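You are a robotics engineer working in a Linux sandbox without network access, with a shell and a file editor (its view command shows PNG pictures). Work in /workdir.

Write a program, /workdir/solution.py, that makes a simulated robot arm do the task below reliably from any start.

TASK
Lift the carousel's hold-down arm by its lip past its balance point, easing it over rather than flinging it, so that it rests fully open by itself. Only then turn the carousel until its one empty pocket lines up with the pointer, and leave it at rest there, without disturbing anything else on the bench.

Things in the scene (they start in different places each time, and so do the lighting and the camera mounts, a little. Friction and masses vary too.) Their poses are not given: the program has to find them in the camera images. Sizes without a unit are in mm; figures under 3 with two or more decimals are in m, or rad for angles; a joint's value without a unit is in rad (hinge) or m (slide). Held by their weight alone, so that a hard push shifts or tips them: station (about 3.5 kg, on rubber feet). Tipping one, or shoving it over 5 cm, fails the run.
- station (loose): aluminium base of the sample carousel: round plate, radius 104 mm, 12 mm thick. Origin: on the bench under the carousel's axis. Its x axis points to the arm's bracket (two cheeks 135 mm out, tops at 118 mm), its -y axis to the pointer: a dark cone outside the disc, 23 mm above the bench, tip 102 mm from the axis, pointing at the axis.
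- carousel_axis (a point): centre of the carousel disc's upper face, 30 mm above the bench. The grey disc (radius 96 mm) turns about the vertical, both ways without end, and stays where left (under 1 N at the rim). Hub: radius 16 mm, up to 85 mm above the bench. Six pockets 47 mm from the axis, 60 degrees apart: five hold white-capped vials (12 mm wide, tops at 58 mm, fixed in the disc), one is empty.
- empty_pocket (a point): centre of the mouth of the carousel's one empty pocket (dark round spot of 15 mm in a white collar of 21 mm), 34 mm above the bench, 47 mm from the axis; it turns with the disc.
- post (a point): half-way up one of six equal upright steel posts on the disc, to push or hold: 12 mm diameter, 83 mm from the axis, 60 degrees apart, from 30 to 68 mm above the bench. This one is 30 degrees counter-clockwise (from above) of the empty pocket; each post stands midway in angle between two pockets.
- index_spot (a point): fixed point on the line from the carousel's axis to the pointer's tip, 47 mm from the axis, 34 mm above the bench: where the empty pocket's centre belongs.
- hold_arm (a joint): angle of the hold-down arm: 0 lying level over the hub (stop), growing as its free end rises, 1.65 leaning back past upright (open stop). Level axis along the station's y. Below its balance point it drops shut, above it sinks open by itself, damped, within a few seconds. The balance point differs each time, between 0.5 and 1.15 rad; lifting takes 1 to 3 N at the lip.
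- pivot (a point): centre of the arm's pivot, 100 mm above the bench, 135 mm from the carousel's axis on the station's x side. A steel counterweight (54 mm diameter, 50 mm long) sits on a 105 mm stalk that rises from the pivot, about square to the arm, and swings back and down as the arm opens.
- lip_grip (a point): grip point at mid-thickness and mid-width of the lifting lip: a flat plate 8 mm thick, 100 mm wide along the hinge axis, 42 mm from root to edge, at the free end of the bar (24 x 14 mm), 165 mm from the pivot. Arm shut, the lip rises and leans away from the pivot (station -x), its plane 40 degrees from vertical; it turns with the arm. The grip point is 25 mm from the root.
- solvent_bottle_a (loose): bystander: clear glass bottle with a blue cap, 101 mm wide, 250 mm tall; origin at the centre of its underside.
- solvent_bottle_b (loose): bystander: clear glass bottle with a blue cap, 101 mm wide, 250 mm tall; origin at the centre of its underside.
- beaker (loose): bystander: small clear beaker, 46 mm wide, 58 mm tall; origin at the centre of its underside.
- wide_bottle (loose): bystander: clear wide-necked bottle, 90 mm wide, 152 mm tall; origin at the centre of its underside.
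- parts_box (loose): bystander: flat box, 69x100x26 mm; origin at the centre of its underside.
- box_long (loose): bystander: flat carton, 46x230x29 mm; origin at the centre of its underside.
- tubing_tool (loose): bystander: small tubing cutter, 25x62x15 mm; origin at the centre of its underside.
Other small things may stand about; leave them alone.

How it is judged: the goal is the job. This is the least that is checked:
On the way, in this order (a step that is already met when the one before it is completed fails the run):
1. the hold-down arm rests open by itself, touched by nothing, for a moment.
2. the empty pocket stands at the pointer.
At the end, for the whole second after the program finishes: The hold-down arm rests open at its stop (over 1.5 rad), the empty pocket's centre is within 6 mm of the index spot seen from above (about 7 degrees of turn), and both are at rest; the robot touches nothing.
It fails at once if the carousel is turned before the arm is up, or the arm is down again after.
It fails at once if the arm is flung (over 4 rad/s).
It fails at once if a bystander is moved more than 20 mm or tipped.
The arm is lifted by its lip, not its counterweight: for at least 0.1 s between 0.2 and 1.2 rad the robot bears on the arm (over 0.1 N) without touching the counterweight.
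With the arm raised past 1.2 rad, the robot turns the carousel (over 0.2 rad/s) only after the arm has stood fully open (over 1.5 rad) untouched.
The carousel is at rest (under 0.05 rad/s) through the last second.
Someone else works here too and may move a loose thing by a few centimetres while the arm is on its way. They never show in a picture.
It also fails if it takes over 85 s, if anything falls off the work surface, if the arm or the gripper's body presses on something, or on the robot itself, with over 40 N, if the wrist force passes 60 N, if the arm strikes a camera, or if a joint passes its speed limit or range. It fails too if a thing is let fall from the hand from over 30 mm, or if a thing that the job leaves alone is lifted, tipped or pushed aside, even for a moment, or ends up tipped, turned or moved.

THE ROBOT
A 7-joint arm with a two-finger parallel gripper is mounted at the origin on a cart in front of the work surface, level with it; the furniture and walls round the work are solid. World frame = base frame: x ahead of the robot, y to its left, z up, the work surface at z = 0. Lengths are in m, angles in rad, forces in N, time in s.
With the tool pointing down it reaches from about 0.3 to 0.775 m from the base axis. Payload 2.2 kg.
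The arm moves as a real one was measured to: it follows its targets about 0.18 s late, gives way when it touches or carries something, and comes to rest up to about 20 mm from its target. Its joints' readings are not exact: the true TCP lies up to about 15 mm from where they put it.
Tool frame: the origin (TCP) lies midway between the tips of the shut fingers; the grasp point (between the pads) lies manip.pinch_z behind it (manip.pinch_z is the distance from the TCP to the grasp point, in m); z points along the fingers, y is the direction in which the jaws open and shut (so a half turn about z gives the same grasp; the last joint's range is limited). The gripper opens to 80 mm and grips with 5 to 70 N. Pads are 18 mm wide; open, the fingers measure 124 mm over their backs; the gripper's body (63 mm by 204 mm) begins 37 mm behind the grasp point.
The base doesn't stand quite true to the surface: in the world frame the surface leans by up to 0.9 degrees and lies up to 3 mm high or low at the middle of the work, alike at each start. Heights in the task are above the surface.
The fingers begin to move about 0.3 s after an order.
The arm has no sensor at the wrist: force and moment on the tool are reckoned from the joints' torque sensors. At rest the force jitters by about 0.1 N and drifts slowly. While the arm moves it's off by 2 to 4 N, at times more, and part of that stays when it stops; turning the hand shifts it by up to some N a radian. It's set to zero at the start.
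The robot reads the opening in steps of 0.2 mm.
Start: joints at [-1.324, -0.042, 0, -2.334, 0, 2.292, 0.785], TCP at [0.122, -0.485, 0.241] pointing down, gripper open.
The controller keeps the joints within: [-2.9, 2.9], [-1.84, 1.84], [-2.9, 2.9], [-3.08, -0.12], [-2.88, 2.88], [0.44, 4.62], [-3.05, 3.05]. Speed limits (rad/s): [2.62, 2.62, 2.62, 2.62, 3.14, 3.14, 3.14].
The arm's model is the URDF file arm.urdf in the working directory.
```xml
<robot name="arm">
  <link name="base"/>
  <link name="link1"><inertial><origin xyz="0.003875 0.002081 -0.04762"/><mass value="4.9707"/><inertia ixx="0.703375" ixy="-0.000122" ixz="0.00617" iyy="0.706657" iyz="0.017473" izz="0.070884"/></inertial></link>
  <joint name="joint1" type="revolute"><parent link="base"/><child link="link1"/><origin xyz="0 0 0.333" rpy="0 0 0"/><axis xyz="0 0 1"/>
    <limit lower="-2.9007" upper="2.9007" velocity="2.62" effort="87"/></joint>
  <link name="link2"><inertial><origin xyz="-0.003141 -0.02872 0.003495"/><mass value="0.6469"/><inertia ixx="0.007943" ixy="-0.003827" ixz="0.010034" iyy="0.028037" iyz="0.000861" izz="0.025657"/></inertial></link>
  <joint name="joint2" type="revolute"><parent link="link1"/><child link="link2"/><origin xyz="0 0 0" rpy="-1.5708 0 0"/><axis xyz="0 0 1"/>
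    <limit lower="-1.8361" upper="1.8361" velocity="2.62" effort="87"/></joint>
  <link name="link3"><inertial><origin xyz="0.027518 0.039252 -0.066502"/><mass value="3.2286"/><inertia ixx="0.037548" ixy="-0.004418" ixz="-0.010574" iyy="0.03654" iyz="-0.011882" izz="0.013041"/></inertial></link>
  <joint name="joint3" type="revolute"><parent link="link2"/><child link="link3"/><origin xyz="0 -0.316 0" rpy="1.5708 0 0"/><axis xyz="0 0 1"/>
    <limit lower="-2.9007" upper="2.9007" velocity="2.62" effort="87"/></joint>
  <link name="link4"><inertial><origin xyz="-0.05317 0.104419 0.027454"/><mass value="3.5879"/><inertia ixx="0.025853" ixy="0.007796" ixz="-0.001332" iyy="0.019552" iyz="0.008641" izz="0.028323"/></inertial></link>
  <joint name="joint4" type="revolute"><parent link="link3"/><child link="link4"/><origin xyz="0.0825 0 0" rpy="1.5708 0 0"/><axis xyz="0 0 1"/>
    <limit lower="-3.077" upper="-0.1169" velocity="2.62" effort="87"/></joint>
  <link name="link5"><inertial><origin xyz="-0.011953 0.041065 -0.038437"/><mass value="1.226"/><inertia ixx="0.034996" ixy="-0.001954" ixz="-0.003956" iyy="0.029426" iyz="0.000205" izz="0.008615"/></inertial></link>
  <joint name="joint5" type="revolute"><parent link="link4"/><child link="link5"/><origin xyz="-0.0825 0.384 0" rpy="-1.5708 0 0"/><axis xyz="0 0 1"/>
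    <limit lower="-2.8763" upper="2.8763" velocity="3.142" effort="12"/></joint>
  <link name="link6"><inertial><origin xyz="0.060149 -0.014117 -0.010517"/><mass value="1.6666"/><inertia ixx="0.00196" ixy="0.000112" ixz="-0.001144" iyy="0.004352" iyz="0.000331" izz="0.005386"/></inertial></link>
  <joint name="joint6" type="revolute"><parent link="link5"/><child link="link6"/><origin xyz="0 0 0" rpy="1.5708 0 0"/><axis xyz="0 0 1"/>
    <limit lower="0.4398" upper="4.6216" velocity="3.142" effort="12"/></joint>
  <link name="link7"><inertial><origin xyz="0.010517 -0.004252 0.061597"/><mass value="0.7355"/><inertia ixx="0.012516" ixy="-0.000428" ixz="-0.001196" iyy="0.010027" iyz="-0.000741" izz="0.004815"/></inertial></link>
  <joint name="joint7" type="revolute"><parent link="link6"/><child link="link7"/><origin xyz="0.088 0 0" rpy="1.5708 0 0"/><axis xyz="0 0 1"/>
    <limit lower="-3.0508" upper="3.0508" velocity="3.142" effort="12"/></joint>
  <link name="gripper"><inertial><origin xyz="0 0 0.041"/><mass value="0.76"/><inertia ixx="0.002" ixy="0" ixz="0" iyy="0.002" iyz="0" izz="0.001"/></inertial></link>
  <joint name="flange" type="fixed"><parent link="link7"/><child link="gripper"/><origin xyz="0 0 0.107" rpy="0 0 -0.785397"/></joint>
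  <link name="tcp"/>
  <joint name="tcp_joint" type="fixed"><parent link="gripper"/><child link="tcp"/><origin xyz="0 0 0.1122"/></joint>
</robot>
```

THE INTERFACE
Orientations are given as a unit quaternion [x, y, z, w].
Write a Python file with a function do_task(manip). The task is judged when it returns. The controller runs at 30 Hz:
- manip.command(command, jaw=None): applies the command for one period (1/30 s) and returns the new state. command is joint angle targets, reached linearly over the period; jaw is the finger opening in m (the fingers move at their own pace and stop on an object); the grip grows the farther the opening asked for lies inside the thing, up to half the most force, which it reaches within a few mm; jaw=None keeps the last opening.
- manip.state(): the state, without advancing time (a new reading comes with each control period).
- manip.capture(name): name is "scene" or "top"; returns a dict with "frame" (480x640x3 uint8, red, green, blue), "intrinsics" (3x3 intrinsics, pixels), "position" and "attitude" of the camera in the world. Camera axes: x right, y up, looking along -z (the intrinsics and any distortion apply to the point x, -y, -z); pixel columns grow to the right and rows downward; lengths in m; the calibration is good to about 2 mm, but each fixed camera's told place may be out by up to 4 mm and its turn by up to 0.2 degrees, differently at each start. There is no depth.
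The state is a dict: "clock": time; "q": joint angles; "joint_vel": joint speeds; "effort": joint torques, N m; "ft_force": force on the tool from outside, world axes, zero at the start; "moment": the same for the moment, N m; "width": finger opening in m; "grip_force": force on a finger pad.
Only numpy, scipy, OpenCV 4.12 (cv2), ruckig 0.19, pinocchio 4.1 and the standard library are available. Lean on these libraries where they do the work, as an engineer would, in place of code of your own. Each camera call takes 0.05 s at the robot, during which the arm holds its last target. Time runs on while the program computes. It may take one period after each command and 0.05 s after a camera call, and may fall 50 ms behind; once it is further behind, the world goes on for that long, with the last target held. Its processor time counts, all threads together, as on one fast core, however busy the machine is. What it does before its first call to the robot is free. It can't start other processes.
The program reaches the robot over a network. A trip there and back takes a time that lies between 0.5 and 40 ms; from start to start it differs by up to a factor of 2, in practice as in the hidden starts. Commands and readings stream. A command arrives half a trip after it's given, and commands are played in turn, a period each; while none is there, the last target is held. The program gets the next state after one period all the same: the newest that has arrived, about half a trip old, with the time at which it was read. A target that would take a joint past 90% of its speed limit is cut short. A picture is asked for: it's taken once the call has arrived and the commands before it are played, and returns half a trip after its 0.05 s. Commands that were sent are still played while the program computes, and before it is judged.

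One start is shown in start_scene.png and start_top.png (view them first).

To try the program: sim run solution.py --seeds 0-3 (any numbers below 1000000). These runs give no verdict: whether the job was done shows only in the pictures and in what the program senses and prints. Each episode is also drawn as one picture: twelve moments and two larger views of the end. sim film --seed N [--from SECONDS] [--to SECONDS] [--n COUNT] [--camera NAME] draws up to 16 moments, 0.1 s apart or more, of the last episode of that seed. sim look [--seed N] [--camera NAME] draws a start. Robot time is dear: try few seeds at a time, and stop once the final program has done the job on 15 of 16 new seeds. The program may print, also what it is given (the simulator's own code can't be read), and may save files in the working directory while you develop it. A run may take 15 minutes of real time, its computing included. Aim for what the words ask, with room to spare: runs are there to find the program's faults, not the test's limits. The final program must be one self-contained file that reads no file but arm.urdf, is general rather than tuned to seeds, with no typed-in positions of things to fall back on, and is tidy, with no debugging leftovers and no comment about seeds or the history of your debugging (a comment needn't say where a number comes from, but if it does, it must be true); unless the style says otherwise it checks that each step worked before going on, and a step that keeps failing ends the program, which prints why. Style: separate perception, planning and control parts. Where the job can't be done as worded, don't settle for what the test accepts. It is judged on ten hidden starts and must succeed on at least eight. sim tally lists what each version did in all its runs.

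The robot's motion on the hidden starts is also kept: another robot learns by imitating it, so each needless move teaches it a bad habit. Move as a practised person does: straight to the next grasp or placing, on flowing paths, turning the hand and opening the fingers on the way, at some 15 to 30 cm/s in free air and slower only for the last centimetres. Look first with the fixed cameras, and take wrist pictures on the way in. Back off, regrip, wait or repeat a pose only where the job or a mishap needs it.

View /workdir/start_scene.png

View /workdir/start_top.png

```bash
cd /workdir; ls -la; sim --help; cat arm.urdf | head -50; nproc; python -V
```

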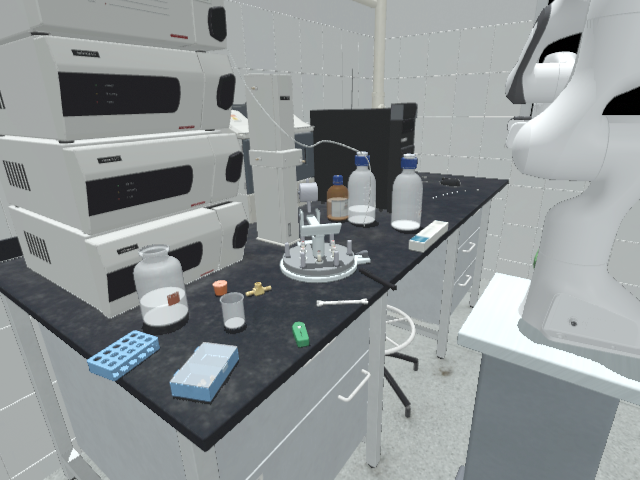

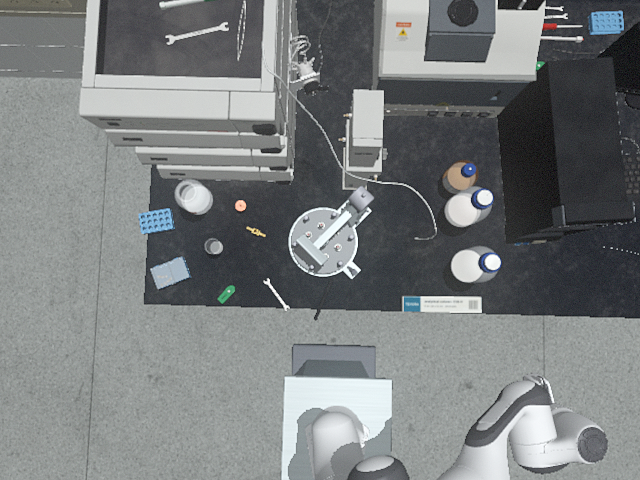

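```text
total 900
drwxr-xr-x  3 agent agent   4096 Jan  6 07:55 .
drwxr-xr-x 23 root  root    4096 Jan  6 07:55 ..
-rw-r--r--  1 agent agent   3568 Jan  1  1970 arm.urdf
drwxr-xr-x  2 agent agent   4096 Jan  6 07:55 pics
-rw-r--r--  1 agent agent 354900 Jan  1  1970 start_scene.png
-rw-r--r--  1 agent agent 545192 Jan  1  1970 start_top.png
usage: sim [-h] {run,look,film,tally} ...

positional arguments:
  {run,look,film,tally}

options:
  -h, --help            show this help message and exit
<robot name="arm">
  <link name="base"/>
  <link name="link1"><inertial><origin xyz="0.003875 0.002081 -0.04762"/><mass value="4.9707"/><inertia ixx="0.703375" ixy="-0.000122" ixz="0.00617" iyy="0.706657" iyz="0.017473" izz="0.070884"/></inertial></link>
  <joint name="joint1" type="revolute"><parent link="base"/><child link="link1"/><origin xyz="0 0 0.333" rpy="0 0 0"/><axis xyz="0 0 1"/>
    <limit lower="-2.9007" upper="2.9007" velocity="2.62" effort="87"/></joint>
  <link name="link2"><inertial><origin xyz="-0.003141 -0.02872 0.003495"/><mass value="0.6469"/><inertia ixx="0.007943" ixy="-0.003827" ixz="0.010034" iyy="0.028037" iyz="0.000861" izz="0.025657"/></inertial></link>
  <joint name="joint2" type="revolute"><parent link="link1"/><child link="link2"/><origin xyz="0 0 0" rpy="-1.5708 0 0"/><axis xyz="0 0 1"/>
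    <limit lower="-1.8361" upper="1.8361" velocity="2.62" effort="87"/></joint>
  <link name="link3"><inertial><origin xyz="0.027518 0.039252 -0.066502"/><mass value="3.2286"/><inertia ixx="0.037548" ixy="-0.004418" ixz="-0.010574" iyy="0.03654" iyz="-0.011882" izz="0.013041"/></inertial></link>
  <joint name="joint3" type="revolute"><parent link="link2"/><child link="link3"/><origin xyz="0 -0.316 0" rpy="1.5708 0 0"/><axis xyz="0 0 1"/>
    <limit lower="-2.9007" upper="2.9007" velocity="2.62" effort="87"/></joint>
  <link name="link4"><inertial><origin xyz="-0.05317 0.104419 0.027454"/><mass value="3.5879"/><inertia ixx="0.025853" ixy="0.007796" ixz="-0.001332" iyy="0.019552" iyz="0.008641" izz="0.028323"/></inertial></link>
  <joint name="joint4" type="revolute"><parent link="link3"/><child link="link4"/><origin xyz="0.0825 0 0" rpy="1.5708 0 0"/><axis xyz="0 0 1"/>
    <limit lower="-3.077" upper="-0.1169" velocity="2.62" effort="87"/></joint>
  <link name="link5"><inertial><origin xyz="-0.011953 0.041065 -0.038437"/><mass value="1.226"/><inertia ixx="0.034996" ixy="-0.001954" ixz="-0.003956" iyy="0.029426" iyz="0.000205" izz="0.008615"/></inertial></link>
  <joint name="joint5" type="revolute"><parent link="link4"/><child link="link5"/><origin xyz="-0.0825 0.384 0" rpy="-1.5708 0 0"/><axis xyz="0 0 1"/>
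    <limit lower="-2.8763" upper="2.8763" velocity="3.142" effort="12"/></joint>
  <link name="link6"><inertial><origin xyz="0.060149 -0.014117 -0.010517"/><mass value="1.6666"/><inertia ixx="0.00196" ixy="0.000112" ixz="-0.001144" iyy="0.004352" iyz="0.000331" izz="0.005386"/></inertial></link>
  <joint name="joint6" type="revolute"><parent link="link5"/><child link="link6"/><origin xyz="0 0 0" rpy="1.5708 0 0"/><axis xyz="0 0 1"/>
    <limit lower="0.4398" upper="4.6216" velocity="3.142" effort="12"/></joint>
  <link name="link7"><inertial><origin xyz="0.010517 -0.004252 0.061597"/><mass value="0.7355"/><inertia ixx="0.012516" ixy="-0.000428" ixz="-0.001196" iyy="0.010027" iyz="-0.000741" izz="0.004815"/></inertial></link>
  <joint name="joint7" type="revolute"><parent link="link6"/><child link="link7"/><origin xyz="0.088 0 0" rpy="1.5708 0 0"/><axis xyz="0 0 1"/>
    <limit lower="-3.0508" upper="3.0508" velocity="3.142" effort="12"/></joint>
  <link name="gripper"><inertial><origin xyz="0 0 0.041"/><mass value="0.76"/><inertia ixx="0.002" ixy="0" ixz="0" iyy="0.002" iyz="0" izz="0.001"/></inertial></link>
  <joint name="flange" type="fixed"><parent link="link7"/><child link="gripper"/><origin xyz="0 0 0.107" rpy="0 0 -0.785397"/></joint>
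  <link name="tcp"/>
  <joint name="tcp_joint" type="fixed"><parent link="gripper"/><child link="tcp"/><origin xyz="0 0 0.1122"/></joint>
</robot>4
Python 3.13.15
```

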